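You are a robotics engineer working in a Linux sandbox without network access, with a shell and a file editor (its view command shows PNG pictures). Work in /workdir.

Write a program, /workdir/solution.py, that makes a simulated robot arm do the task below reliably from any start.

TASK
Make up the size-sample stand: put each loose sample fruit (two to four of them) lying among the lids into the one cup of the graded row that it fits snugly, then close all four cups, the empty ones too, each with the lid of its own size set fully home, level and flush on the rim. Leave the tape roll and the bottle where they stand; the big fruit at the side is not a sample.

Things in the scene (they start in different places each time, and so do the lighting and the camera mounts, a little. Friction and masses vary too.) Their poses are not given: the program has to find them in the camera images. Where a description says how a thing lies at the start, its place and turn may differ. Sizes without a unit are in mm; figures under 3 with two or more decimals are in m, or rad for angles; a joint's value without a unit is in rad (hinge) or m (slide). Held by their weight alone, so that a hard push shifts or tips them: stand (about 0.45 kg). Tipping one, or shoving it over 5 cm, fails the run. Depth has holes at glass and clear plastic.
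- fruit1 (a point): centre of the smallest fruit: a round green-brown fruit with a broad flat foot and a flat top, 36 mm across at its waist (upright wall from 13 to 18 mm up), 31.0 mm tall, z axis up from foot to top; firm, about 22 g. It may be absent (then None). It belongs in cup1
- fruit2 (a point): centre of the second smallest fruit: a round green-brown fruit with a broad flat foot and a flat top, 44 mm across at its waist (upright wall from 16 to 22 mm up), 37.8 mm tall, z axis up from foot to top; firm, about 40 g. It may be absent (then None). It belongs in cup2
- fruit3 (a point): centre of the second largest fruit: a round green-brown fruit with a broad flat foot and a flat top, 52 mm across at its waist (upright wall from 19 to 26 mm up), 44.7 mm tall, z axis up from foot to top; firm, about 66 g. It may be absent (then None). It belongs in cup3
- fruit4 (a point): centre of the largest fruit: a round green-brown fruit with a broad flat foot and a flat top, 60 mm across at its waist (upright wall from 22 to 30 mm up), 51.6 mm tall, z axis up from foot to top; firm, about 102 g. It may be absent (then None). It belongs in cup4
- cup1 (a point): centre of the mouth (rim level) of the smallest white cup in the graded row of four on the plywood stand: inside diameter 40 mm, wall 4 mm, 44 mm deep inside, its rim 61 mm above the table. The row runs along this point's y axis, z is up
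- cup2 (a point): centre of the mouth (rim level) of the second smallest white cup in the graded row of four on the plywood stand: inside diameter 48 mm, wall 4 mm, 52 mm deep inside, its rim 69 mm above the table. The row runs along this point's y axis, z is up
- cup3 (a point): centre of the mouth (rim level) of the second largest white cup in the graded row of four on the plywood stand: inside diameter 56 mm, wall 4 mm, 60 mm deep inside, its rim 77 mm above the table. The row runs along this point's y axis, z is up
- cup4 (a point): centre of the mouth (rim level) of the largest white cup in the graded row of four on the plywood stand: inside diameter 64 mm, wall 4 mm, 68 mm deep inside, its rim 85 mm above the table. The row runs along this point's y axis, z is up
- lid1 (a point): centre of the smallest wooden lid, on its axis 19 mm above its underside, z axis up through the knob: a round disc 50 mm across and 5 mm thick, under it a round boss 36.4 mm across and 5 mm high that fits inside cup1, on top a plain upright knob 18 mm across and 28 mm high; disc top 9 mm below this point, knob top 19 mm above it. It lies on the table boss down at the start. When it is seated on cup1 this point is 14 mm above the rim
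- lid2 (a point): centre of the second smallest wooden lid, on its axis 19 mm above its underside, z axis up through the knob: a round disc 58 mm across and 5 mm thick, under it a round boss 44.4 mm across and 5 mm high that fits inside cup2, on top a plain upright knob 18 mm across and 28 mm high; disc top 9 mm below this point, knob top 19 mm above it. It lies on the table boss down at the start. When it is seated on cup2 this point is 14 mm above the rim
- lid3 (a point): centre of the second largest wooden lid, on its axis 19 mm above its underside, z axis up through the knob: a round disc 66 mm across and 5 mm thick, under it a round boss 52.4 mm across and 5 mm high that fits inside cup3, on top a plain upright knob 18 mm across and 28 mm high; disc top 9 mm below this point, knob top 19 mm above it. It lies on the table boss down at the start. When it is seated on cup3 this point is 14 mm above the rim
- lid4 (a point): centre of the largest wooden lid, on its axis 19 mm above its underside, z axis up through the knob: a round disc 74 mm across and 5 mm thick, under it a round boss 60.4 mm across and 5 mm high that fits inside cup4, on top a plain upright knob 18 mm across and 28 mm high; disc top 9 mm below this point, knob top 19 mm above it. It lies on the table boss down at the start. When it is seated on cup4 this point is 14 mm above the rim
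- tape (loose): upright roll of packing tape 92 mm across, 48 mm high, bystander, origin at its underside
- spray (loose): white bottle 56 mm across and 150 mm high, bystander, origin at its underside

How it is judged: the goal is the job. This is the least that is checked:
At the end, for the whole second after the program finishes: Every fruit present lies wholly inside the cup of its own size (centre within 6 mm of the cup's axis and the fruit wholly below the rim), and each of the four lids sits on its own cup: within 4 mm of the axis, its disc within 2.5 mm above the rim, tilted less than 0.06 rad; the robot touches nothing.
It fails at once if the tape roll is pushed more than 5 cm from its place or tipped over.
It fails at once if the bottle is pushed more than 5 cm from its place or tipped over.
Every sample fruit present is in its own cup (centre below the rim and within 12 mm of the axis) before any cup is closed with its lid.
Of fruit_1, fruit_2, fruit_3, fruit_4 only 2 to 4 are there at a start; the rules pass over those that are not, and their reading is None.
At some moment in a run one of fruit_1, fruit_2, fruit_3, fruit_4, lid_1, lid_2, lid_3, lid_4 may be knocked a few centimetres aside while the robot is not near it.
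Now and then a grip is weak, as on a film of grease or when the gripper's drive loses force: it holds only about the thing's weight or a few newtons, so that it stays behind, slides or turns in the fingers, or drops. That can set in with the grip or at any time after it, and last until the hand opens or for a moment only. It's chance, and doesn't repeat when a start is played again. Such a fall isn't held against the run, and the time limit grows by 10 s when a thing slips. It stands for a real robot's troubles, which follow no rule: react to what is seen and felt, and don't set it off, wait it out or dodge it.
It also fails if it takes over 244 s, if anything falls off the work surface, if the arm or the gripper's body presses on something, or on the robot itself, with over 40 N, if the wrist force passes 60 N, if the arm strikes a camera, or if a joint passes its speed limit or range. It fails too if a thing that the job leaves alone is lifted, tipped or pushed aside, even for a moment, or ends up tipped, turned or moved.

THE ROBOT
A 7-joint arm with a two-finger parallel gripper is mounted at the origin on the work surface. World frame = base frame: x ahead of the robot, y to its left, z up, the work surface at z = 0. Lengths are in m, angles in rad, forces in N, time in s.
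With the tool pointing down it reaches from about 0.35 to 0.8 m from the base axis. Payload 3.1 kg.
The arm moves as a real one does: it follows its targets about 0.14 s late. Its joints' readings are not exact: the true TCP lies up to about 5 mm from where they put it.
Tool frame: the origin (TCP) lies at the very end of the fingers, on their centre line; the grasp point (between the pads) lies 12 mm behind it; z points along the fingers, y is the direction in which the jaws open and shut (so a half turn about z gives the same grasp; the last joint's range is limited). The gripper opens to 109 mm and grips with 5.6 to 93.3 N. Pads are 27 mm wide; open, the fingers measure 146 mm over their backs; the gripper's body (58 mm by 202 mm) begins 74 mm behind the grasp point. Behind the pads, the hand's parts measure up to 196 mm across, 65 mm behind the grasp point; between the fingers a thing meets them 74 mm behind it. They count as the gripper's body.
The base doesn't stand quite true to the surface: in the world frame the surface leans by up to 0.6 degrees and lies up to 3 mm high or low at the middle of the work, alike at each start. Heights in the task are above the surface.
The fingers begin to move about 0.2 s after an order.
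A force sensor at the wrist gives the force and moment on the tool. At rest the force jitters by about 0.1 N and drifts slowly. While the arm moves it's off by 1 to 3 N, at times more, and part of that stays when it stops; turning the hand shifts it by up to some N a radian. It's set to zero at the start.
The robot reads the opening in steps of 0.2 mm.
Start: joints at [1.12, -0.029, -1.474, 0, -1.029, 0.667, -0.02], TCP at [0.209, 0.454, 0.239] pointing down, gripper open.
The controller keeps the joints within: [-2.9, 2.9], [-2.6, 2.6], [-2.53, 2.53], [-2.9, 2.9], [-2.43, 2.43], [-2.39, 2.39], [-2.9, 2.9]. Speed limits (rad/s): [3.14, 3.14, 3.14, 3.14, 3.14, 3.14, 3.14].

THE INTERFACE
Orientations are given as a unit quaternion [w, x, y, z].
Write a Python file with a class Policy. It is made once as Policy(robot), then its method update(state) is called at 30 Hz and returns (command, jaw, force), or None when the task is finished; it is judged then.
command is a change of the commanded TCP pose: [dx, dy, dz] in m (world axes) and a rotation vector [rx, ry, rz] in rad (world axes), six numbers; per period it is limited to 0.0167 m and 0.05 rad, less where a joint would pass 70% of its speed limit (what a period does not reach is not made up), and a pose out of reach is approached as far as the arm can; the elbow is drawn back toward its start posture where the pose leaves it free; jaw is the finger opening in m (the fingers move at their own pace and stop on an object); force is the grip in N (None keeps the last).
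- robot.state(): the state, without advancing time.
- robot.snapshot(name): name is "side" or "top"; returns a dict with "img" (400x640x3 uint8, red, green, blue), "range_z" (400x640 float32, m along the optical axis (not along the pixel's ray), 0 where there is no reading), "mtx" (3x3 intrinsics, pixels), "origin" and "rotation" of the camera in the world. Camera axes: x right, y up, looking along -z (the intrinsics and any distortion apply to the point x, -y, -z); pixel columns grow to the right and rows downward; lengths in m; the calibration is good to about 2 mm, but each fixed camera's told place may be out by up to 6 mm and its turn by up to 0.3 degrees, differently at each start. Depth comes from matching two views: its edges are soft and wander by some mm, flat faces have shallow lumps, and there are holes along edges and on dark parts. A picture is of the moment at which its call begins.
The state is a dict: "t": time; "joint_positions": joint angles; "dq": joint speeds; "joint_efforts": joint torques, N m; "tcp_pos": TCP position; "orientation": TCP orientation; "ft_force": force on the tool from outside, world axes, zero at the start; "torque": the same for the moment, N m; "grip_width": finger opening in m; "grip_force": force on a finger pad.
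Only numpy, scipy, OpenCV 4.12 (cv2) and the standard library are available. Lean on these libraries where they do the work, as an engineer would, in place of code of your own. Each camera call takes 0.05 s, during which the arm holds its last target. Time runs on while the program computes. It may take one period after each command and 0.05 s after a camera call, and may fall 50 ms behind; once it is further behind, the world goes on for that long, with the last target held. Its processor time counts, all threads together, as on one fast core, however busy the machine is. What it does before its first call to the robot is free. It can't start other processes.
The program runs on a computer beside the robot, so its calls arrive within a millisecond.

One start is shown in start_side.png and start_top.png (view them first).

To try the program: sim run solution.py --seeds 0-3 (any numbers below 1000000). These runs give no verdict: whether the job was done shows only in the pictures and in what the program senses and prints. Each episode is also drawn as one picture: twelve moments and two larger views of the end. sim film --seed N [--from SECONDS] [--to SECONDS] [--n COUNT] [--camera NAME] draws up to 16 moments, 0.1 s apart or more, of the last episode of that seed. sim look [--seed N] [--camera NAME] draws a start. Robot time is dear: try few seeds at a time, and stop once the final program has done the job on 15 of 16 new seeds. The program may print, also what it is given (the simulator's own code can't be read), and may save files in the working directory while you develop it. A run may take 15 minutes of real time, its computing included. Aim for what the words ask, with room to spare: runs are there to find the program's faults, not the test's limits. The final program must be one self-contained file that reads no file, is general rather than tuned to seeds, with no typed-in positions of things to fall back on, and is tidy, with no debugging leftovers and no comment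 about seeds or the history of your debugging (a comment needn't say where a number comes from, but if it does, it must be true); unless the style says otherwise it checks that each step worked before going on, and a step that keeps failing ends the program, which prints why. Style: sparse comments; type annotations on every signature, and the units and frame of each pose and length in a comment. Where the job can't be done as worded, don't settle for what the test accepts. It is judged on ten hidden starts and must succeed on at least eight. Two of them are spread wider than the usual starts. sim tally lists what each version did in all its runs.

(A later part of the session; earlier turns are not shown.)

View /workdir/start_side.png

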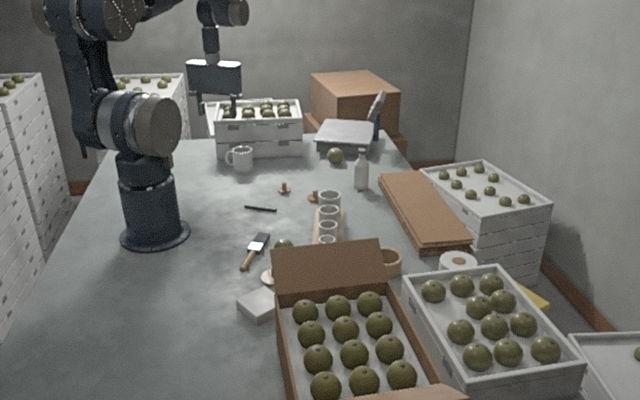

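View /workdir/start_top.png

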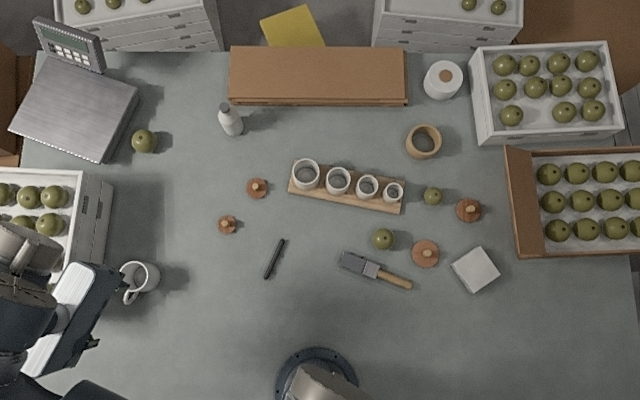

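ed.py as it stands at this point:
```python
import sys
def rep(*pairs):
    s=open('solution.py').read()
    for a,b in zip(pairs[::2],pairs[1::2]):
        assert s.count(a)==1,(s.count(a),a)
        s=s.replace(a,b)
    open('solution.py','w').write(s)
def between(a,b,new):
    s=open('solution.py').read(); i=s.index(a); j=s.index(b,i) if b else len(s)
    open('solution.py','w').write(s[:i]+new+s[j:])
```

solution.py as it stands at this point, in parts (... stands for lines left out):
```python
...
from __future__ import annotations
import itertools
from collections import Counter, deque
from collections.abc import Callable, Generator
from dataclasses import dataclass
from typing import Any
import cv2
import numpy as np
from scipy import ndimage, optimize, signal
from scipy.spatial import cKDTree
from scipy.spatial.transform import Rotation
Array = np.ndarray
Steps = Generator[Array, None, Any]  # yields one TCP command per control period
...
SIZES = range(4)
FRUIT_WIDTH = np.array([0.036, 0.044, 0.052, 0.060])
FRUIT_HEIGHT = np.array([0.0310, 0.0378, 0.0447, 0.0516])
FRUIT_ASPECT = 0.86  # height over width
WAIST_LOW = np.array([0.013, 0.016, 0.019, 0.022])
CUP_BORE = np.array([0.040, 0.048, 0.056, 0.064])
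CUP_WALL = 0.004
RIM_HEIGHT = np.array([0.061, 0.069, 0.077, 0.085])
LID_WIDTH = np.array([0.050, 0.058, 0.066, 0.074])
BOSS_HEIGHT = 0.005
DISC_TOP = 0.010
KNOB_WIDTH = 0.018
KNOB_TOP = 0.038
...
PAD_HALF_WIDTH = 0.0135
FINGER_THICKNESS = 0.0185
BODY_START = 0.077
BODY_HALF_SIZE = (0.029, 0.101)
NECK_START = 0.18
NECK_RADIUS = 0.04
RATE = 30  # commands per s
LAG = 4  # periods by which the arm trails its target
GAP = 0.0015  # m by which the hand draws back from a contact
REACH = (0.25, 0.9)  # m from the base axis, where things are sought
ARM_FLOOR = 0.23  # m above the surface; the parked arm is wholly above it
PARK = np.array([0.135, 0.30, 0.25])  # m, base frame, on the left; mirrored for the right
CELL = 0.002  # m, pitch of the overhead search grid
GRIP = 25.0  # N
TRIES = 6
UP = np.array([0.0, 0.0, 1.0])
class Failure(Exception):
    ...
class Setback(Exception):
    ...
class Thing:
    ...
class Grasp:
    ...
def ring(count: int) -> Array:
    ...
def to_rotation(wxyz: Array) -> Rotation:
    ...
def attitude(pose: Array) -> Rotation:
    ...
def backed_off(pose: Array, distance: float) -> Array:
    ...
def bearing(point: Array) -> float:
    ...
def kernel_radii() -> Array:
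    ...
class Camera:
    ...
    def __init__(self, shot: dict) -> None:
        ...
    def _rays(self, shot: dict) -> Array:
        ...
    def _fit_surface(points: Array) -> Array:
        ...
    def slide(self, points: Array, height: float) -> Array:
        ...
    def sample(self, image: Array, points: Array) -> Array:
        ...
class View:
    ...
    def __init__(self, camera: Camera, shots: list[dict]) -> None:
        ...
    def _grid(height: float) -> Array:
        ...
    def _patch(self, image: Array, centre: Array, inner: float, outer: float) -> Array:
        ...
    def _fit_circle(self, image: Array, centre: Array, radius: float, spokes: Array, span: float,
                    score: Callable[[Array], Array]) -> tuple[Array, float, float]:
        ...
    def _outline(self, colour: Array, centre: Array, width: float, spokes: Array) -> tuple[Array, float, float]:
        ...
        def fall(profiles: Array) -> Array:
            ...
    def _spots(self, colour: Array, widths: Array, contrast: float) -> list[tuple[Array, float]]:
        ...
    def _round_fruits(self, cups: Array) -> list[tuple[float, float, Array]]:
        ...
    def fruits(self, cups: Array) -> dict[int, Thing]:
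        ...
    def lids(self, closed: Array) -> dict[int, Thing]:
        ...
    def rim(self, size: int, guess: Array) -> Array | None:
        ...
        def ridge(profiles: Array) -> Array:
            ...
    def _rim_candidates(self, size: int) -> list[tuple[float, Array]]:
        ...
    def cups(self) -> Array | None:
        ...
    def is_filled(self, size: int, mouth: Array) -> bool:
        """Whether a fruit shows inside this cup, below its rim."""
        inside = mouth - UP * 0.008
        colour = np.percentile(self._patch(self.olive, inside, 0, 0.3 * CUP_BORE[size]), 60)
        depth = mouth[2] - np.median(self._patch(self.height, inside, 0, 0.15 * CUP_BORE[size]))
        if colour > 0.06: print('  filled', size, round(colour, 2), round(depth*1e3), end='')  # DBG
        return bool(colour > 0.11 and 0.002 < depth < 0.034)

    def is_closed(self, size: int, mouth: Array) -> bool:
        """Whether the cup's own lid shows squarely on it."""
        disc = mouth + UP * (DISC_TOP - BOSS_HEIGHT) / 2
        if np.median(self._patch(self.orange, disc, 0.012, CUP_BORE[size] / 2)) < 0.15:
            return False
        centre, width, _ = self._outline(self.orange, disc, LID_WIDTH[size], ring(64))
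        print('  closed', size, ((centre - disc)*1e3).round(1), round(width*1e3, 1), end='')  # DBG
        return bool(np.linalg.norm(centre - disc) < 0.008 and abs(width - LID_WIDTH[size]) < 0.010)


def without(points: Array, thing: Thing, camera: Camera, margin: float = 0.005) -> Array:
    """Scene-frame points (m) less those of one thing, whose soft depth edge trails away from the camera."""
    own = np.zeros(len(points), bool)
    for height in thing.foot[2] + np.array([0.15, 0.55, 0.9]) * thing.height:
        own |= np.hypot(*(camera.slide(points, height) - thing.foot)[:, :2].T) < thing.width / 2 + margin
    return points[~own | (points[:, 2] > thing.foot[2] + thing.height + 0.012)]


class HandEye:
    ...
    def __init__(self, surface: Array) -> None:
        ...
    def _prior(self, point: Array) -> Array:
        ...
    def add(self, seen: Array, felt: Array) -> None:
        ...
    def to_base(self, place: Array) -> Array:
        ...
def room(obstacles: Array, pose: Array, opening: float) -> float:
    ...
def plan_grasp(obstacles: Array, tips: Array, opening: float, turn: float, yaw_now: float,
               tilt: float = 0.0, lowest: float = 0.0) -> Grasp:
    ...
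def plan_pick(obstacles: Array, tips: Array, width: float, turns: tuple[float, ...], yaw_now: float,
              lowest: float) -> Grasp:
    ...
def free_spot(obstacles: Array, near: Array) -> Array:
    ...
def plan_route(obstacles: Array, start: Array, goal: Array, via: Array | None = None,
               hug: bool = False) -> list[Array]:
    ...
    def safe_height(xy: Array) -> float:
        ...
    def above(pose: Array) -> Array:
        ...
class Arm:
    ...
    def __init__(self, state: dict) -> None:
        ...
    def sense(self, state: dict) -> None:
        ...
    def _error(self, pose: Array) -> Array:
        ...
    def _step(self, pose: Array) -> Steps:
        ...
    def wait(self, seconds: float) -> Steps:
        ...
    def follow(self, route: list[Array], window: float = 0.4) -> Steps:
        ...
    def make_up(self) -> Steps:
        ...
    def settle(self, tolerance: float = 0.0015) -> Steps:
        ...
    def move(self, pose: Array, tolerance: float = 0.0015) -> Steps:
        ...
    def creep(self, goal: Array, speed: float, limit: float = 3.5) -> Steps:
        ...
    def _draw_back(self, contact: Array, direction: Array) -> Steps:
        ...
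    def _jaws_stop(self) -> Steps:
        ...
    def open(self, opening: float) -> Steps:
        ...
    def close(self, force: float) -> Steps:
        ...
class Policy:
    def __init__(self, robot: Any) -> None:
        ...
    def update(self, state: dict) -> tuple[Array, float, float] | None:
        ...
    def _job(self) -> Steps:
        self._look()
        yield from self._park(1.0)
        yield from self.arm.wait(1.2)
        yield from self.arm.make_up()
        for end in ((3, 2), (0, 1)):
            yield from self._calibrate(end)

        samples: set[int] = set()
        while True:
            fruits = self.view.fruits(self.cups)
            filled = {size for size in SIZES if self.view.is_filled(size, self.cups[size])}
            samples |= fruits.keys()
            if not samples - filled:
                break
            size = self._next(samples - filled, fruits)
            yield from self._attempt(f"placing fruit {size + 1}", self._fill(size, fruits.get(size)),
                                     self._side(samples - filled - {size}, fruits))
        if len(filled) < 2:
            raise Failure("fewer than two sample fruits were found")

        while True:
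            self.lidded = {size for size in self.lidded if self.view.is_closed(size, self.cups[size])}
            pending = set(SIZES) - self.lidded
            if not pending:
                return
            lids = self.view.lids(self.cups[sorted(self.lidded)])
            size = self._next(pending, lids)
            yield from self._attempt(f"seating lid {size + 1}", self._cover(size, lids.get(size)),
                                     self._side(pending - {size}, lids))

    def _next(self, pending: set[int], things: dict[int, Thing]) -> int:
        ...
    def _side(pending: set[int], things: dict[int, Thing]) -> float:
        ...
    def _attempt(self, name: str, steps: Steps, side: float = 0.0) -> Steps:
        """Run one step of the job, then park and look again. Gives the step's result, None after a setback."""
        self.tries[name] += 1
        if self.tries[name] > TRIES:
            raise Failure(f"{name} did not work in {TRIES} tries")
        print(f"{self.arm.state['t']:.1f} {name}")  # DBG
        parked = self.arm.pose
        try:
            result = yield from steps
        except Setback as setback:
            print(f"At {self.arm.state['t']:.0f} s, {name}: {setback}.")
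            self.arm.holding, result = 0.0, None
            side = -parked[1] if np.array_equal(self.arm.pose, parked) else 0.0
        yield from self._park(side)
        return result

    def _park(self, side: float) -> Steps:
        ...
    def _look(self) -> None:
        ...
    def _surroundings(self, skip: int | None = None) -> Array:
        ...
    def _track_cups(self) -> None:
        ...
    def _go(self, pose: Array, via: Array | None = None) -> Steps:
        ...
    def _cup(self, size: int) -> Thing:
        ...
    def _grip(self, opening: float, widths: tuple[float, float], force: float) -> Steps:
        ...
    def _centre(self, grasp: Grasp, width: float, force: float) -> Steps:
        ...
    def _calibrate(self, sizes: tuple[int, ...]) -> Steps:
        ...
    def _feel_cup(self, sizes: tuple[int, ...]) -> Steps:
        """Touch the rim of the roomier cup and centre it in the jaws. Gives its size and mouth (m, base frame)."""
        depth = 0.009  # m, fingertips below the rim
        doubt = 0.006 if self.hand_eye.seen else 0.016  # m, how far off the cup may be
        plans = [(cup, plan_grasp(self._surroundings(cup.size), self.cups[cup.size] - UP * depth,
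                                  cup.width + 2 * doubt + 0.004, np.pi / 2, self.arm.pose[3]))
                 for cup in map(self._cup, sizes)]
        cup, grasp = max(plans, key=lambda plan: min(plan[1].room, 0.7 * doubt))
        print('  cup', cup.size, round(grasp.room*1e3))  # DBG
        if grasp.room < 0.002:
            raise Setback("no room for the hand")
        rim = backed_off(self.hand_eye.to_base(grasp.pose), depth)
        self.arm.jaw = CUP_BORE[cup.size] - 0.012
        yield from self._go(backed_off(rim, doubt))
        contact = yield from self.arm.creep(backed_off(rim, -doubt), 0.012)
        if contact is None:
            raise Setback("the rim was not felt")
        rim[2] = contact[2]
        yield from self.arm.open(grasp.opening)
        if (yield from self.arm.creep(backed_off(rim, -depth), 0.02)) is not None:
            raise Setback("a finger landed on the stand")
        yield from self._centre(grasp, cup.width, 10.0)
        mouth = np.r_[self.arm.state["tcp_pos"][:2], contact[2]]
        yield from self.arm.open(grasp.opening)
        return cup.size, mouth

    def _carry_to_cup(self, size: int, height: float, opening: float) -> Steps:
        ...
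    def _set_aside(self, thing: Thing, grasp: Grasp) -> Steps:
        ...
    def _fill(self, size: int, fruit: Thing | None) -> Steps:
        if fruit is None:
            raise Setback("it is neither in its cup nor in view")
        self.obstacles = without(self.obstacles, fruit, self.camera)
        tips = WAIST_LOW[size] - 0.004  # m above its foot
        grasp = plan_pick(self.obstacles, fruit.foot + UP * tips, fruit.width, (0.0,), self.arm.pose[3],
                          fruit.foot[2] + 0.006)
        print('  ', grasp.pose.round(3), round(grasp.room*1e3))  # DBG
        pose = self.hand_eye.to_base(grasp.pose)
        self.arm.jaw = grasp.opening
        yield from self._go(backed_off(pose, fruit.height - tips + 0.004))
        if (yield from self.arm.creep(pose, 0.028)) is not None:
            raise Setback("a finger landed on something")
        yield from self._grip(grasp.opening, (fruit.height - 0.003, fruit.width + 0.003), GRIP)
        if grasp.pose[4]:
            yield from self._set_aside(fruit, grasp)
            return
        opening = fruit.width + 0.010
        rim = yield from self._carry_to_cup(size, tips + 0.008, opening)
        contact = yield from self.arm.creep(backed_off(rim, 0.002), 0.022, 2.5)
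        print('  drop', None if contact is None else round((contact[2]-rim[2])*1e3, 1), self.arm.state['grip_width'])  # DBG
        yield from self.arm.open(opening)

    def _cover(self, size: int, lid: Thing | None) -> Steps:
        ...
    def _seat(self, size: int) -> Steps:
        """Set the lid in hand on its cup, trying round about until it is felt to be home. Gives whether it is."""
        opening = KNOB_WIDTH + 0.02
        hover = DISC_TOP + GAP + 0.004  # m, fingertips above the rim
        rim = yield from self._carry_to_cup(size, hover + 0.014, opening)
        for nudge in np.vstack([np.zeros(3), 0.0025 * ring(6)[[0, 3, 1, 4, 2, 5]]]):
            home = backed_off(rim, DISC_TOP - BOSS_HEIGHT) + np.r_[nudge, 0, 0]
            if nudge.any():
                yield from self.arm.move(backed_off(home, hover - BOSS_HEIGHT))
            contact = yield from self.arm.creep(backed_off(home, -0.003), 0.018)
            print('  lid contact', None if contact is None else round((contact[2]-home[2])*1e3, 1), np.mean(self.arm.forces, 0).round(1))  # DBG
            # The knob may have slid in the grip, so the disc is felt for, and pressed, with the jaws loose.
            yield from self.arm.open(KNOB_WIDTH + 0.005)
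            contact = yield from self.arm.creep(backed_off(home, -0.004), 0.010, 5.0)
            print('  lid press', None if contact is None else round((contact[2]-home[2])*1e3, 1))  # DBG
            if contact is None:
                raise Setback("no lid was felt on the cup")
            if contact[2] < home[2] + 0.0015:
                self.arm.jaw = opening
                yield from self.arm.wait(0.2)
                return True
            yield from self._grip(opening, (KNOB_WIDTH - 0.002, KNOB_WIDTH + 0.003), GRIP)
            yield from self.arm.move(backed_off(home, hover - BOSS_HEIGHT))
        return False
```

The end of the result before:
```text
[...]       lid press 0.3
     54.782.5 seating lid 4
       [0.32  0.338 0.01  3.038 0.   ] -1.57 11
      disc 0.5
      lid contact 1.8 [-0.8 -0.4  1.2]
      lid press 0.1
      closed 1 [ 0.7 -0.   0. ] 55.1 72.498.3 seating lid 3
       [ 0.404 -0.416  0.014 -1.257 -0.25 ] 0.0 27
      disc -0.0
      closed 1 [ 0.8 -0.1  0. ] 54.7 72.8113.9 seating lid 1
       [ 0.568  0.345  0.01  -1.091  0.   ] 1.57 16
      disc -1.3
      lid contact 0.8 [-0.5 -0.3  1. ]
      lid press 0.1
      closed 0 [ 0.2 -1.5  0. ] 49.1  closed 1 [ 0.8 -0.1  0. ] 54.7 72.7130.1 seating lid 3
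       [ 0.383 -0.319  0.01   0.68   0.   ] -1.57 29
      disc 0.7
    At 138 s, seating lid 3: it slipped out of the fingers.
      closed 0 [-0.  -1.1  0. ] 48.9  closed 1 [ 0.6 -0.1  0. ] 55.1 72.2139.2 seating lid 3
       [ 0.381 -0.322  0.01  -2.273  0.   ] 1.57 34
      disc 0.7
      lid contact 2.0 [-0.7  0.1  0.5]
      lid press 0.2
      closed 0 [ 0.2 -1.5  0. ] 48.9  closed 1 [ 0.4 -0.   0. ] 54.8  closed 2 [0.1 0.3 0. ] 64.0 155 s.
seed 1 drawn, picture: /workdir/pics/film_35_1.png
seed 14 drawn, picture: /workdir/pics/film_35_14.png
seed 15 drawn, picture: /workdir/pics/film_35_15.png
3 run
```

```bash
cd /workdir; cat > t5.py <<'E'
from solution import *
import pickle,glob
ims=[]
for f in sorted(glob.glob('data/l*.pkl')):
    shots,cups=pickle.load(open(f,'rb')); c=Camera(shots[0]); v=View(c,shots)
    print(f,[np.percentile(v._patch(v.orange,cups[s]+UP*.005,.6*CUP_BORE[s]/2,.85*CUP_BORE[s]/2).mean(1),[10,50]).round(2).tolist() for s in SIZES])
    if '237810' in f or '268980' in f:
        h=cv2.applyColorMap(np.clip((v.height+.006)/.03*255,0,255).astype('u1'),cv2.COLORMAP_TURBO); h[(v.height>.006)&(v.height<.009)]=255; ims.append(h)
cv2.imwrite('pics/a.png',cv2.resize(np.vstack(ims),None,fx=1.6,fy=1.6))
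F=[cv2.imread(f'pics/film_35_{s}.png')[675:] for s in (1,14,15)]
cv2.imwrite('pics/b.png',np.vstack(F))
E
python3 t5.py
```

View /workdir/pics/a.png

View /workdir/pics/b.png

```text
data/l237810_073.pkl [[-0.05, -0.04], [-0.02, -0.01], [-0.05, -0.05], [-0.04, -0.01]]
data/l268980_139.pkl [[0.2, 0.26], [0.22, 0.28], [0.0, 0.02], [0.23, 0.25]]
data/l269715_049.pkl [[-0.0, -0.0], [-0.0, -0.0], [-0.0, -0.0], [-0.01, -0.0]]
data/l269715_066.pkl [[-0.01, -0.0], [-0.01, -0.0], [-0.01, -0.01], [0.01, 0.02]]
data/l269715_085.pkl [[0.01, 0.02], [-0.0, -0.0], [-0.01, -0.0], [0.01, 0.03]]
data/l269715_097.pkl [[0.01, 0.02], [-0.0, -0.0], [0.28, 0.31], [0.01, 0.03]]
data/l269715_139.pkl [[0.0, 0.02], [-0.0, -0.0], [0.28, 0.31], [0.28, 0.29]]
data/l269715_149.pkl [[0.01, 0.02], [-0.0, 0.0], [0.28, 0.31], [0.28, 0.29]]
data/l269715_178.pkl [[0.01, 0.02], [-0.0, 0.0], [0.27, 0.31], [0.28, 0.29]]
data/l269715_190.pkl [[0.24, 0.28], [-0.01, -0.0], [0.27, 0.31], [0.27, 0.28]]
data/l269715_207.pkl [[0.24, 0.28], [-0.0, 0.0], [0.28, 0.31], [0.28, 0.29]]
data/l269715_210.pkl [[0.24, 0.28], [-0.0, 0.0], [0.27, 0.31], [0.27, 0.28]]
data/l269715_212.pkl [[0.23, 0.28], [-0.0, -0.0], [0.27, 0.31], [0.27, 0.28]]
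data/l269715_215.pkl [[0.24, 0.28], [-0.0, 0.0], [0.27, 0.31], [0.28, 0.29]]
data/l269715_218.pkl [[0.24, 0.28], [-0.0, 0.0], [0.28, 0.31], [0.27, 0.29]]
data/l269789_124.pkl [[0.03, 0.03], [0.26, 0.33], [0.28, 0.33], [0.32, 0.35]]
```

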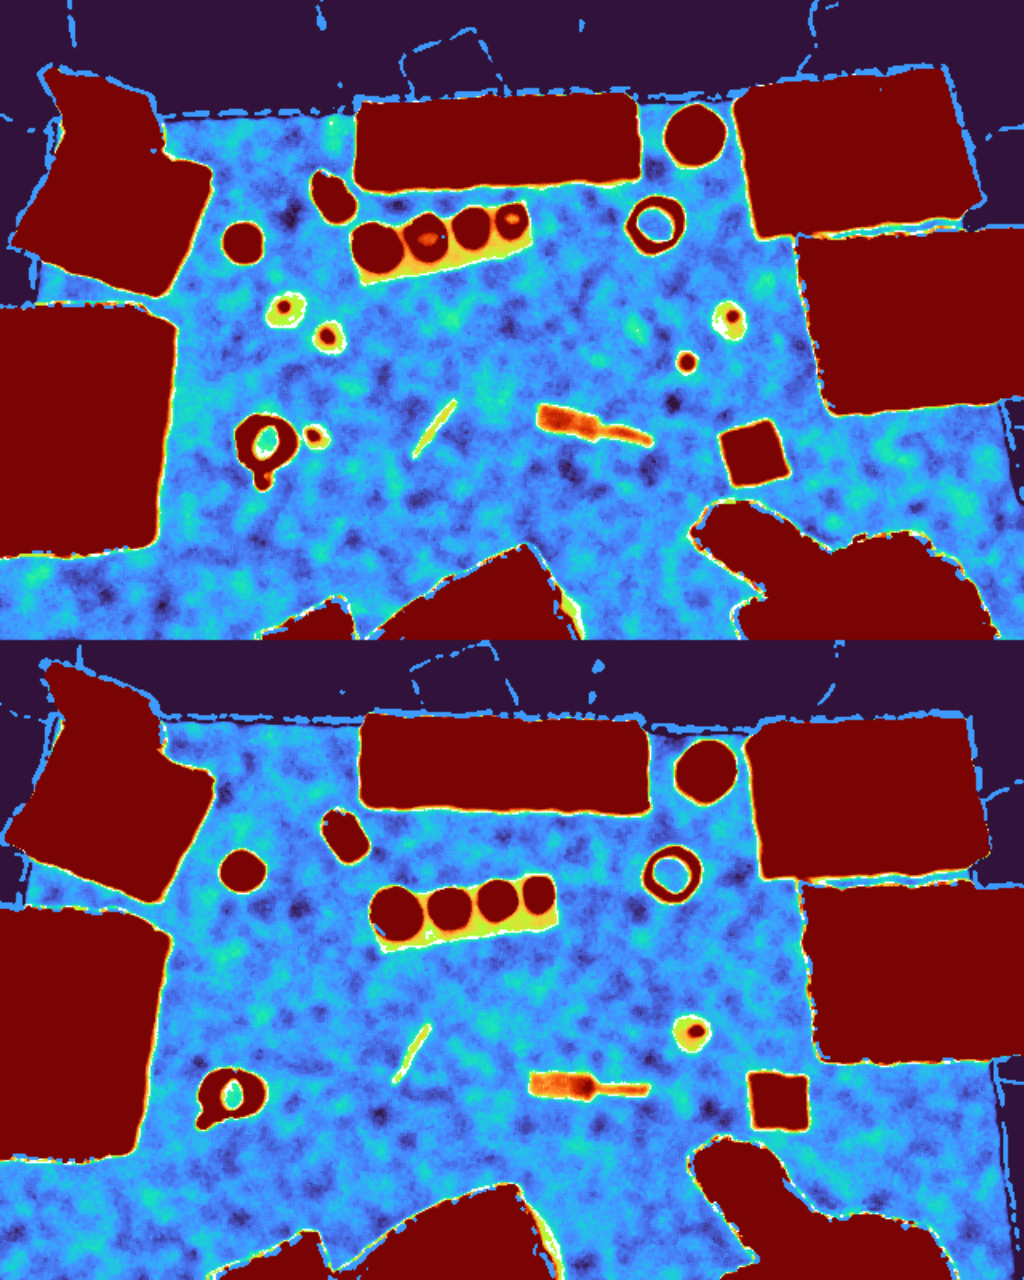

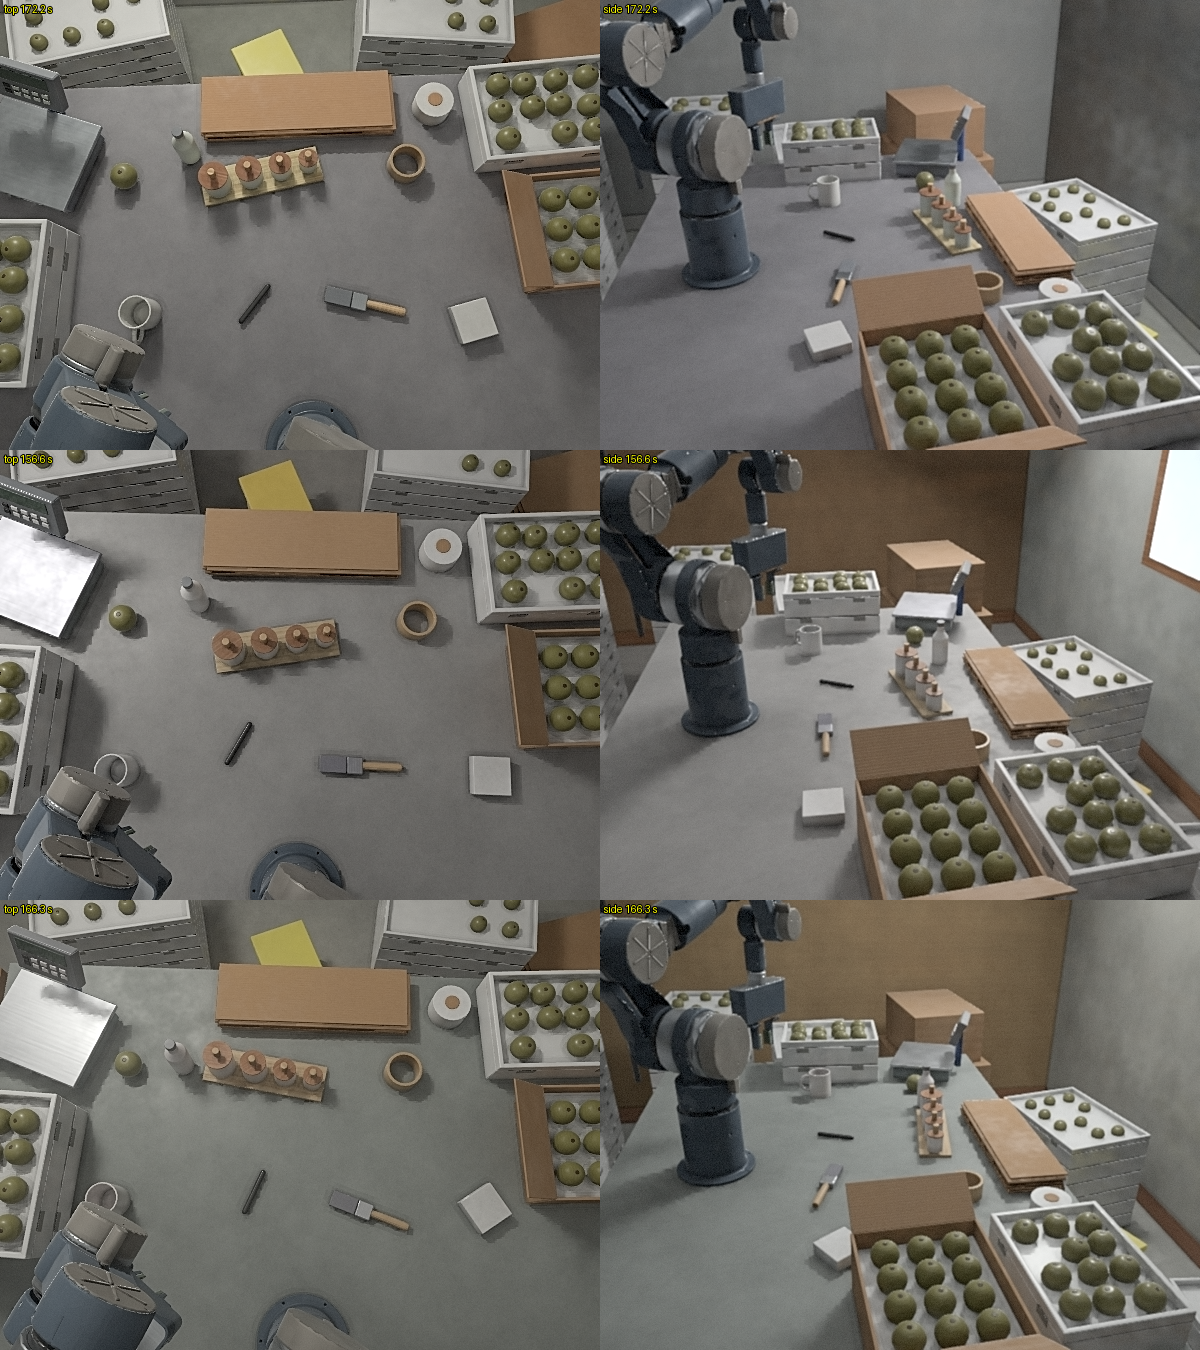

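```bash
cd /workdir; cat > e6.py <<'E'
from ed import *
s=open('solution.py').read(); open('solution_dbg.py','w').write(s)
open('solution.py','w').write(''.join(l for l in s.splitlines(True) if '# DBG' not in l))
between('    def is_closed','def without','''    def is_closed(self, size: int, mouth: Array) -> bool:
        """Whether a lid shows all round this cup's mouth."""
        disc = mouth + UP * (DISC_TOP - BOSS_HEIGHT)
        spokes = self._patch(self.orange, disc, 0.3 * CUP_BORE[size], 0.42 * CUP_BORE[size]).mean(1)
        return bool(np.percentile(spokes, 10) > 0.1)


''')
rep("""            self.arm.holding, result = 0.0, None
""","""            result = None
            if self.arm.holding:
                yield from self.arm.open(self.arm.holding + 0.012)
""",
"backed_off(rim, -doubt), 0.012)","backed_off(rim, -doubt - 0.006), 0.012)",
"contact = yield from self.arm.creep(backed_off(rim, 0.002), 0.022, 2.5)","yield from self.arm.creep(backed_off(rim, 0.002), 0.022, 2.5)",
"contact = yield from self.arm.creep(backed_off(home, -0.003), 0.018)","yield from self.arm.creep(backed_off(home, -0.003), 0.018)",
"""            if contact[2] < home[2] + 0.0015:
""","""            proud = contact[2] - home[2]  # m
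            print(f"Lid {size + 1} stands {proud * 1000:.1f} mm above its rim.")
            if proud < 0.0015:
""",
"""            raise Failure("fewer than two sample fruits were found")
""","""            raise Failure("fewer than two sample fruits were found")
        print(f"Fruits {[size + 1 for size in sorted(filled)]} are in their cups.")
""",
"""            yield from self._calibrate(end)

        samples""","""            yield from self._calibrate(end)
        yield from self._fill_all()
        yield from self._cover_all()

    def _fill_all(self) -> Steps:
        samples""",
"""
        while True:
            self.lidded =""","""
    def _cover_all(self) -> Steps:
        while True:
            self.lidded =""",
)
E
python3 e6.py; sed -n '365,$p' solution.py; awk 'length>120' solution.py
```

```text
            weights = np.linalg.solve(covariance[:-1, :-1] + 0.0002 ** 2 * np.eye(len(self.seen)), covariance[:-1, -1])
            point = point + weights @ self.offsets
        return np.r_[point, place[3:]]


def room(obstacles: Array, pose: Array, opening: float) -> float:
    """Sideways gap (m) that the hand keeps as it comes along its fingers to a pose (m, rad, scene frame)."""
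    local = (obstacles - pose[:3]) @ attitude(pose).as_matrix()
    x, y, behind = np.abs(local[:, 0]), np.abs(local[:, 1]), -local[:, 2]
    parts = ((-0.007, PAD_HALF_WIDTH, opening / 2 + FINGER_THICKNESS),
             (BODY_START - 0.015, BODY_HALF_SIZE[0] + 0.004, BODY_HALF_SIZE[1] + 0.004),
             (NECK_START - 0.015, NECK_RADIUS + 0.004, NECK_RADIUS + 0.004))
    gaps = np.full(len(local), np.inf)
    for start, half_x, half_y in parts:
        dx, dy = x - half_x, y - half_y
        distance = np.where((dx > 0) & (dy > 0), np.hypot(dx, dy), np.maximum(dx, dy))
        gaps = np.minimum(gaps, np.where(behind > start, distance, np.inf))
    return float(np.partition(np.r_[gaps, 1, 1, 1], 2)[2])  # the third smallest, to ride over stray points


def plan_grasp(obstacles: Array, tips: Array, opening: float, turn: float, yaw_now: float,
               tilt: float = 0.0, lowest: float = 0.0) -> Grasp:
    """The roomiest yaw for fingertips at `tips` (m, scene frame) that leaves `turn` rad free to swing through.

    With a tilt, no corner of a pad comes below the height `lowest` (m).
    """
    step = np.pi / 48
    near = obstacles[np.hypot(*(obstacles - tips)[:, :2].T) < 0.15 + 0.25 * abs(np.sin(tilt))]
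    pivot = np.r_[tips[:2], max(tips[2], lowest + PAD_HALF_WIDTH * abs(np.sin(tilt))) + 0.006]
    count = round(turn / step)
    limit = 26 + count // 2  # steps either way from the arm's plane; the last joint can follow that far
    poses = [backed_off(np.r_[pivot, bearing(tips) + step * k, tilt], -0.006) for k in range(-limit, limit + 1)]
    rooms = np.array([room(near, pose, opening) for pose in poses])
    best = (-np.inf, None)
    for low in range(len(poses) - count):
        gap = rooms[low:low + count + 1].min()
        for first, last in ((low, low + count), (low + count, low)):
            merit = min(gap, 0.025) - 0.002 * abs(poses[first][3] - yaw_now) - 0.002 * step * abs(last - limit)
            if merit > best[0]:
                best = merit, Grasp(poses[first], (last - first) * step, opening, gap)
    return best[1]


def plan_pick(obstacles: Array, tips: Array, width: float, turns: tuple[float, ...], yaw_now: float,
              lowest: float) -> Grasp:
    """The plainest grasp with room to spare on a part `width` m wide at `tips` (m, scene frame)."""
    options = [(turn, 0.0) for turn in turns] + [(0.0, s * t) for t in (0.25, 0.45, 0.65) for s in (1, -1)]
    tried = []
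    for turn, tilt in options:
        for slack in (0.026, 0.014):
            tried.append(plan_grasp(obstacles, tips, width + slack, turn, yaw_now, tilt, lowest))
            if tried[-1].room > 0.008:
                return tried[-1]
    best = max(tried, key=lambda grasp: grasp.room)
    if best.room < 0.001:
        raise Setback("no room for the hand")
    return best


def free_spot(obstacles: Array, near: Array) -> Array:
    """A clear place on the surface not far from `near` (m, scene frame)."""
    radius, angle = (a.ravel() for a in np.meshgrid(np.arange(0.38, 0.62, 0.015), np.arange(-0.9, 0.9, 0.03)))
    spots = np.c_[radius * np.cos(angle), radius * np.sin(angle)]
    to_any = cKDTree(obstacles[:, :2]).query(spots)[0]
    to_tall = cKDTree(obstacles[obstacles[:, 2] > 0.06, :2]).query(spots)[0]
    merit = np.minimum(np.minimum(to_any, to_tall - 0.06), 0.075) - 0.04 * np.hypot(*(spots - near[:2]).T)
    return np.r_[spots[merit.argmax()], 0]


def plan_route(obstacles: Array, start: Array, goal: Array, via: Array | None = None,
               hug: bool = False) -> list[Array]:
    """Poses from `start` to `goal` (m, rad, base frame): out along the fingers, over everything, and in.

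    With `hug` the route stays as low as it can, so that a dropped load does not fall far.
    """
    tilt = max(abs(start[4]), abs(goal[4]))
    body = BODY_START * np.cos(tilt) - BODY_HALF_SIZE[0] * np.sin(tilt)  # m above the fingertips

    def safe_height(xy: Array) -> float:
        distance = np.hypot(*(obstacles[:, :2] - xy).T)
        return max(obstacles[distance < 0.08, 2].max(initial=0.01) + 0.045,
                   obstacles[distance < 0.135, 2].max(initial=0) + 0.03 - body)

    def above(pose: Array) -> Array:
        if pose[2] > ARM_FLOOR:
            return pose
        return backed_off(pose, max(safe_height(pose[:2]) - pose[2], 0.04) / np.cos(pose[4]))

    first, last = above(start), above(goal)
    if via is None and abs(bearing(first) - bearing(last)) > 1.0:
        middle = (bearing(first) + bearing(last)) / 2
        via = 0.42 * np.array([np.cos(middle), np.sin(middle)])
    corners = np.array([first[:2], last[:2]] if via is None else [first[:2], via[:2], last[:2]])
    along = np.r_[0, np.cumsum(np.hypot(*np.diff(corners, axis=0).T) + 1e-6)]
    share = np.linspace(0, 1, int(along[-1] / 0.03) + 2)
    poses = first + share[:, None] * (last - first)
    for axis in (0, 1):
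        poses[:, axis] = np.interp(share * along[-1], along, corners[:, axis])
    needed = ndimage.maximum_filter1d([safe_height(pose[:2]) for pose in poses], 3)
    needed = np.minimum(np.maximum.accumulate(needed), np.maximum.accumulate(needed[::-1])[::-1])
    poses[:, 2] = needed if hug else np.maximum(poses[:, 2], needed)
    return [start, first, *poses, last, goal]


class Arm:
    """Motion and gripper primitives. All poses: m and rad, base frame."""

    def __init__(self, state: dict) -> None:
        self.state = state
        self.forces: deque[Array] = deque([state["ft_force"]], maxlen=5)
        heading = to_rotation(state["orientation"]).apply([-1, 0, 0])
        self.pose = np.r_[state["tcp_pos"], bearing(heading), 0]  # the present target
        self.jaw = state["grip_width"]
        self.squeeze = 20.0
        self.holding = 0.0  # m, width of what is being carried

    def sense(self, state: dict) -> None:
        self.state = state
        self.forces.append(state["ft_force"])

    def _error(self, pose: Array) -> Array:
        """Shift (m) and rotation vector (rad) from the measured pose to `pose`."""
        turn = attitude(pose) * to_rotation(self.state["orientation"]).inv()
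        return np.r_[pose[:3] - self.state["tcp_pos"], turn.as_rotvec()]

    def _step(self, pose: Array) -> Steps:
        if self.state["grip_width"] < 0.6 * self.holding:
            self.holding = 0.0
            raise Setback("it slipped out of the fingers")
        command = np.r_[pose[:3] - self.pose[:3], (attitude(pose) * attitude(self.pose).inv()).as_rotvec()]
        self.pose = pose
        yield command

    def wait(self, seconds: float) -> Steps:
        for _ in range(round(seconds * RATE)):
            yield from self._step(self.pose)

    def follow(self, route: list[Array], window: float = 0.4) -> Steps:
        """Run through the poses, corners rounded over `window` s, the first and last legs slowly."""
        poses = np.array(route)
        legs = np.diff(poses, axis=0)
        lengths = np.linalg.norm(legs[:, :3], axis=1)
        swing = np.diff(np.arctan2(poses[:, 1], poses[:, 0]))
        speed = 0.27 if self.holding else 0.42  # m/s
        times = np.max([lengths / speed, np.hypot(legs[:, 3], legs[:, 4]) / 1.35,
                        np.abs(legs[:, 3] - swing) / 1.8, np.abs(swing) / 1.2], 0) + 1e-6
        times *= 1 + 1.5 * np.abs(poses[:, 4]).max()  # a tilted hand needs faster joints for the same path
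        times[[0, -1]] = np.maximum(times[[0, -1]], np.minimum(lengths[[0, -1]], 0.04) / 0.14)
        clock = np.r_[0, np.cumsum(times)]
        weights = signal.windows.hann(round(window * RATE) + 2)[1:-1]
        ticks = np.arange(2 - len(weights), clock[-1] * RATE + len(weights)) / RATE
        smooth = [np.convolve(np.interp(ticks, clock, axis), weights / weights.sum(), "valid") for axis in poses.T]
        for pose in np.transpose(smooth):
            yield from self._step(pose)

    def make_up(self) -> Steps:
        """At rest and clear of things, bring the controller's target to where this one is meant to be."""
        error = self._error(self.pose)
        count = int(max(np.linalg.norm(error[:3]) / 0.002, np.linalg.norm(error[3:]) / 0.01)) + 1
        for _ in range(count):
            yield error / count

    def settle(self, tolerance: float = 0.0015) -> Steps:
        """Wait until the hand rests within `tolerance` m of its target."""
        for _ in range(3):
            calm = 0
            for _ in range(int(1.5 * RATE)):
                yield from self._step(self.pose)
                error = self._error(self.pose)
                near = np.linalg.norm(error[:3]) < tolerance and np.linalg.norm(error[3:]) < 0.012
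                calm = calm + 1 if near else 0
                if calm == 3:
                    return
            if self.state["ft_force"][2] > 6:
                raise Setback("the hand rests on something")
            yield from self.make_up()
        raise Setback("the arm does not reach its target")

    def move(self, pose: Array, tolerance: float = 0.0015) -> Steps:
        yield from self.follow([self.pose, pose], 0.25)
        yield from self.settle(tolerance)

    def creep(self, goal: Array, speed: float, limit: float = 3.5) -> Steps:
        """Go straight to `goal` at `speed` m/s. On meeting `limit` N, draw back and give the place (m) of contact."""
        start, rest = self.pose, np.mean(self.forces, 0)
        length = np.linalg.norm(goal[:3] - start[:3]) + 1e-9
        direction = (goal[:3] - start[:3]) / length
        count = int(np.ceil(length / speed * RATE))
        for tick in range(1, count + LAG + 2):
            yield from self._step(start + (goal - start) * min(tick / count, 1))
            if (rest - self.state["ft_force"]) @ direction > limit:
                contact = self.state["tcp_pos"].copy()
                yield from self._draw_back(contact, direction)
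                return contact
        return None

    def _draw_back(self, contact: Array, direction: Array) -> Steps:
        """Leave a contact (m); joint friction keeps the hand on it for a while after the target has left."""
        clear = np.r_[self.pose[:3] + direction * ((contact - self.pose[:3]) @ direction - GAP), self.pose[3:]]
        for _ in range(RATE):
            yield from self._step(clear - np.r_[direction * 0.0015, 0, 0])
            if (contact - self.state["tcp_pos"]) @ direction > 0.0002:
                break
        yield from self._step(clear)

    def _jaws_stop(self) -> Steps:
        yield from self.wait(0.3)
        for _ in range(15):
            before = self.state["grip_width"]
            yield from self.wait(0.1)
            if abs(self.state["grip_width"] - before) < 0.0004:
                return

    def open(self, opening: float) -> Steps:
        """Open to `opening` m."""
        self.holding, self.jaw = 0.0, opening
        yield from self._jaws_stop()

    def close(self, force: float) -> Steps:
        """Grip with `force` N and give the width (m) of what is met."""
        self.jaw, self.squeeze = 0.0, force
        yield from self._jaws_stop()
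        return self.state["grip_width"]


class Policy:
    def __init__(self, robot: Any) -> None:
        self.robot = robot
        self.arm = Arm(robot.state())
        self.camera = Camera(robot.snapshot("top"))
        self.hand_eye = HandEye(self.camera.surface)
        self.view: View
        self.obstacles: Array  # m, scene frame; without the thing in hand
        self.cups: Array | None = None  # centres of the mouths, m, scene frame
        self.lidded: set[int] = set()
        self.tries: Counter[str] = Counter()
        self.steps = self._job()

    def update(self, state: dict) -> tuple[Array, float, float] | None:
        self.arm.sense(state)
        try:
            return next(self.steps), self.arm.jaw, self.arm.squeeze
        except StopIteration:
            print(f"Done after {state['t']:.0f} s.")
        except Failure as failure:
            print(f"Stopped after {state['t']:.0f} s: {failure}.")
        return None

    def _job(self) -> Steps:
        self._look()
        yield from self._park(1.0)
        yield from self.arm.wait(1.2)
        yield from self.arm.make_up()
        for end in ((3, 2), (0, 1)):
            yield from self._calibrate(end)
        yield from self._fill_all()
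        yield from self._cover_all()

    def _fill_all(self) -> Steps:
        samples: set[int] = set()
        while True:
            fruits = self.view.fruits(self.cups)
            filled = {size for size in SIZES if self.view.is_filled(size, self.cups[size])}
            samples |= fruits.keys()
            if not samples - filled:
                break
            size = self._next(samples - filled, fruits)
            yield from self._attempt(f"placing fruit {size + 1}", self._fill(size, fruits.get(size)),
                                     self._side(samples - filled - {size}, fruits))
        if len(filled) < 2:
            raise Failure("fewer than two sample fruits were found")
        print(f"Fruits {[size + 1 for size in sorted(filled)]} are in their cups.")

    def _cover_all(self) -> Steps:
        while True:
            self.lidded = {size for size in self.lidded if self.view.is_closed(size, self.cups[size])}
            pending = set(SIZES) - self.lidded
            if not pending:
                return
            lids = self.view.lids(self.cups[sorted(self.lidded)])
            size = self._next(pending, lids)
            yield from self._attempt(f"seating lid {size + 1}", self._cover(size, lids.get(size)),
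                                     self._side(pending - {size}, lids))

    def _next(self, pending: set[int], things: dict[int, Thing]) -> int:
        """The nearest pending thing; those not in view come last."""
        return min(pending, key=lambda size: np.linalg.norm(things[size].foot - self.arm.pose[:3])
                   if size in things else np.inf)

    @staticmethod
    def _side(pending: set[int], things: dict[int, Thing]) -> float:
        """Where the remaining work lies: left if positive, right if negative."""
        return sum(things[size].foot[1] for size in pending if size in things)

    def _attempt(self, name: str, steps: Steps, side: float = 0.0) -> Steps:
        """Run one step of the job, then park and look again. Gives the step's result, None after a setback."""
        self.tries[name] += 1
        if self.tries[name] > TRIES:
            raise Failure(f"{name} did not work in {TRIES} tries")
        parked = self.arm.pose
        try:
            result = yield from steps
        except Setback as setback:
            print(f"At {self.arm.state['t']:.0f} s, {name}: {setback}.")
            result = None
            if self.arm.holding:
                yield from self.arm.open(self.arm.holding + 0.012)
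            side = -parked[1] if np.array_equal(self.arm.pose, parked) else 0.0
        yield from self._park(side)
        return result

    def _park(self, side: float) -> Steps:
        """Leave the camera's view, to the left if `side` is positive, to the nearer side if it is 0, and look."""
        place = PARK * [1, np.copysign(1, side or self.arm.pose[1]), 1]
        if np.linalg.norm(self.arm.pose[:3] - place) > 0.001:
            yaw = np.clip(self.arm.pose[3], bearing(place) - 1.8, bearing(place) + 1.8)
            yield from self.arm.follow(plan_route(self.obstacles, self.arm.pose, np.r_[place, yaw, 0]))
        self._look()
        yield from self.arm.wait(1 / RATE)

    def _look(self) -> None:
        self.view = View(self.camera, [self.robot.snapshot("top") for _ in range(3)])
        self._track_cups()
        self.obstacles = self._surroundings()

    def _surroundings(self, skip: int | None = None) -> Array:
        """Obstacle points (m, scene frame), the cups' blurred ones replaced by their rims, but for cup `skip`."""
        points = self.view.obstacles
        for size in SIZES:
            points = without(points, self._cup(size), self.camera, 0.011)
        if skip is not None:
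            points = points[np.hypot(*(points - self.cups[skip])[:, :2].T) > LID_WIDTH[skip] / 2]
        return np.vstack([points] + [self.cups[size] + ring(120) * LID_WIDTH[size] / 2
                                     for size in SIZES if size != skip])

    def _track_cups(self) -> None:
        """Follow the stand, which may have been nudged; a covered cup moves with the nearest open one."""
        shifts = {}
        if self.cups is not None:
            for size in set(SIZES) - self.lidded:
                rim = self.view.rim(size, self.cups[size])
                if rim is not None:
                    shifts[size] = rim - self.cups[size]
        row = self.view.cups() if len(shifts) < len(SIZES) and not self.lidded else None
        if row is not None:
            self.cups = row
        elif self.cups is None:
            raise Failure("the row of cups was not found")
        elif shifts:
            self.cups = self.cups + [shifts[min(shifts, key=lambda other: abs(other - size))] for size in SIZES]

    def _go(self, pose: Array, via: Array | None = None) -> Steps:
        """Travel to a base-frame pose (m, rad), optionally over the point `via` (m)."""
        yield from self.arm.follow(plan_route(self.obstacles, self.arm.pose, pose, via, self.arm.holding > 0))
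        yield from self.arm.settle()

    def _cup(self, size: int) -> Thing:
        return Thing(size, self.cups[size] * [1, 1, 0], CUP_BORE[size] + 2 * CUP_WALL, RIM_HEIGHT[size])

    def _grip(self, opening: float, widths: tuple[float, float], force: float) -> Steps:
        """Close with `force` N on a part whose width lies in `widths` (m), or go back to `opening` (m)."""
        width = yield from self.arm.close(force)
        if not widths[0] < width < widths[1]:
            yield from self.arm.open(opening)
            raise Setback(f"the jaws met something {width * 1000:.0f} mm wide")
        self.arm.holding = width

    def _centre(self, grasp: Grasp, width: float, force: float) -> Steps:
        """Grip a round part `width` m wide; given room to turn, twice and crosswise, which centres it."""
        if grasp.turn:
            yield from self._grip(grasp.opening, (width - 0.006, width + 0.004), 10.0)
            yield from self.arm.open(grasp.opening)
            yield from self.arm.move(self.arm.pose + [0, 0, 0, grasp.turn, 0], 0.0008)
        yield from self._grip(grasp.opening, (width - 0.002, width + 0.003), force)

    def _calibrate(self, sizes: tuple[int, ...]) -> Steps:
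        """Tie the two frames together at one of these cups."""
        while True:
            felt = yield from self._attempt(f"feeling for cup {sizes[0] + 1}", self._feel_cup(sizes))
            if felt is not None:
                size, mouth = felt
                seen = self.view.rim(size, self.cups[size])
                if seen is not None:
                    self.hand_eye.add(seen, mouth)
                    return

    def _feel_cup(self, sizes: tuple[int, ...]) -> Steps:
        """Touch the rim of the roomier cup and centre it in the jaws. Gives its size and mouth (m, base frame)."""
        depth = 0.009  # m, fingertips below the rim
        doubt = 0.006 if self.hand_eye.seen else 0.016  # m, how far off the cup may be
        plans = [(cup, plan_grasp(self._surroundings(cup.size), self.cups[cup.size] - UP * depth,
                                  cup.width + 2 * doubt + 0.004, np.pi / 2, self.arm.pose[3]))
                 for cup in map(self._cup, sizes)]
        cup, grasp = max(plans, key=lambda plan: min(plan[1].room, 0.7 * doubt))
        if grasp.room < 0.002:
            raise Setback("no room for the hand")
        rim = backed_off(self.hand_eye.to_base(grasp.pose), depth)
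        self.arm.jaw = CUP_BORE[cup.size] - 0.012
        yield from self._go(backed_off(rim, doubt))
        contact = yield from self.arm.creep(backed_off(rim, -doubt - 0.006), 0.012)
        if contact is None:
            raise Setback("the rim was not felt")
        rim[2] = contact[2]
        yield from self.arm.open(grasp.opening)
        if (yield from self.arm.creep(backed_off(rim, -depth), 0.02)) is not None:
            raise Setback("a finger landed on the stand")
        yield from self._centre(grasp, cup.width, 10.0)
        mouth = np.r_[self.arm.state["tcp_pos"][:2], contact[2]]
        yield from self.arm.open(grasp.opening)
        return cup.size, mouth

    def _carry_to_cup(self, size: int, height: float, opening: float) -> Steps:
        """Bring the fingertips `height` m over a cup's mouth, from the front so as to cross no other cup."""
        mouth = self.cups[size]
        grasp = plan_grasp(self._surroundings(size), mouth, opening, 0.0, self.arm.pose[3])
        front = np.cross(self.cups[3] - self.cups[0], UP)
        front *= -np.sign(front @ mouth) * 0.13 / np.linalg.norm(front)
        rim = self.hand_eye.to_base(grasp.pose)
        nearby = np.linalg.norm(self.arm.pose[:2] - rim[:2]) < 0.03
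        yield from self._go(backed_off(rim, height), None if nearby else rim[:3] + front)
        return rim

    def _set_aside(self, thing: Thing, grasp: Grasp) -> Steps:
        """Put the thing in hand down, just as it was lifted, where it can be gripped squarely."""
        shift = free_spot(self.obstacles, thing.foot) - thing.foot
        pose = self.hand_eye.to_base(grasp.pose + np.r_[shift, 0, 0])
        pose[3] += np.clip(grasp.pose[3] - bearing(pose), -2.1, 2.1) - (grasp.pose[3] - bearing(pose))
        yield from self._go(pose + [0, 0, 0.02, 0, 0])
        yield from self.arm.creep(pose - [0, 0, 0.006, 0, 0], 0.018)
        yield from self.arm.open(grasp.opening)

    def _fill(self, size: int, fruit: Thing | None) -> Steps:
        if fruit is None:
            raise Setback("it is neither in its cup nor in view")
        self.obstacles = without(self.obstacles, fruit, self.camera)
        tips = WAIST_LOW[size] - 0.004  # m above its foot
        grasp = plan_pick(self.obstacles, fruit.foot + UP * tips, fruit.width, (0.0,), self.arm.pose[3],
                          fruit.foot[2] + 0.006)
        pose = self.hand_eye.to_base(grasp.pose)
        self.arm.jaw = grasp.opening
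        yield from self._go(backed_off(pose, fruit.height - tips + 0.004))
        if (yield from self.arm.creep(pose, 0.028)) is not None:
            raise Setback("a finger landed on something")
        yield from self._grip(grasp.opening, (fruit.height - 0.003, fruit.width + 0.003), GRIP)
        if grasp.pose[4]:
            yield from self._set_aside(fruit, grasp)
            return
        opening = fruit.width + 0.010
        rim = yield from self._carry_to_cup(size, tips + 0.008, opening)
        yield from self.arm.creep(backed_off(rim, 0.002), 0.022, 2.5)
        yield from self.arm.open(opening)

    def _cover(self, size: int, lid: Thing | None) -> Steps:
        if lid is None:
            raise Setback("it is not in view, or not lying knob up")
        self.obstacles = without(self.obstacles, lid, self.camera)
        disc = lid.foot + UP * DISC_TOP
        grasp = plan_pick(self.obstacles, disc, KNOB_WIDTH, (np.pi / 2, np.pi / 3, 0.0), self.arm.pose[3], disc[2])
        pose = self.hand_eye.to_base(grasp.pose)
        self.arm.jaw = grasp.opening
        yield from self._go(backed_off(pose, KNOB_TOP - DISC_TOP + 0.006))
        contact = yield from self.arm.creep(backed_off(pose, 0.005), 0.028)
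        if contact is None:
            contact = yield from self.arm.creep(backed_off(pose, -0.010), 0.012)
        if contact is None or not -0.007 < contact[2] - pose[2] < 0.012:
            raise Setback("the fingertips did not find its disc")
        yield from self._centre(grasp, KNOB_WIDTH, GRIP)
        if grasp.turn and (yield from self._seat(size)):
            self.lidded.add(size)
            return
        yield from self._set_aside(lid, grasp)
        if grasp.turn:
            raise Setback("it would not drop into its cup")

    def _seat(self, size: int) -> Steps:
        """Set the lid in hand on its cup, trying round about until it is felt to be home. Gives whether it is."""
        opening = KNOB_WIDTH + 0.02
        hover = DISC_TOP + GAP + 0.004  # m, fingertips above the rim
        rim = yield from self._carry_to_cup(size, hover + 0.014, opening)
        for nudge in np.vstack([np.zeros(3), 0.0025 * ring(6)[[0, 3, 1, 4, 2, 5]]]):
            home = backed_off(rim, DISC_TOP - BOSS_HEIGHT) + np.r_[nudge, 0, 0]
            if nudge.any():
                yield from self.arm.move(backed_off(home, hover - BOSS_HEIGHT))
            yield from self.arm.creep(backed_off(home, -0.003), 0.018)
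            # The knob may have slid in the grip, so the disc is felt for, and pressed, with the jaws loose.
            yield from self.arm.open(KNOB_WIDTH + 0.005)
            contact = yield from self.arm.creep(backed_off(home, -0.004), 0.010, 5.0)
            if contact is None:
                raise Setback("no lid was felt on the cup")
            proud = contact[2] - home[2]  # m
            print(f"Lid {size + 1} stands {proud * 1000:.1f} mm above its rim.")
            if proud < 0.0015:
                self.arm.jaw = opening
                yield from self.arm.wait(0.2)
                return True
            yield from self._grip(opening, (KNOB_WIDTH - 0.002, KNOB_WIDTH + 0.003), GRIP)
            yield from self.arm.move(backed_off(home, hover - BOSS_HEIGHT))
        return False
```

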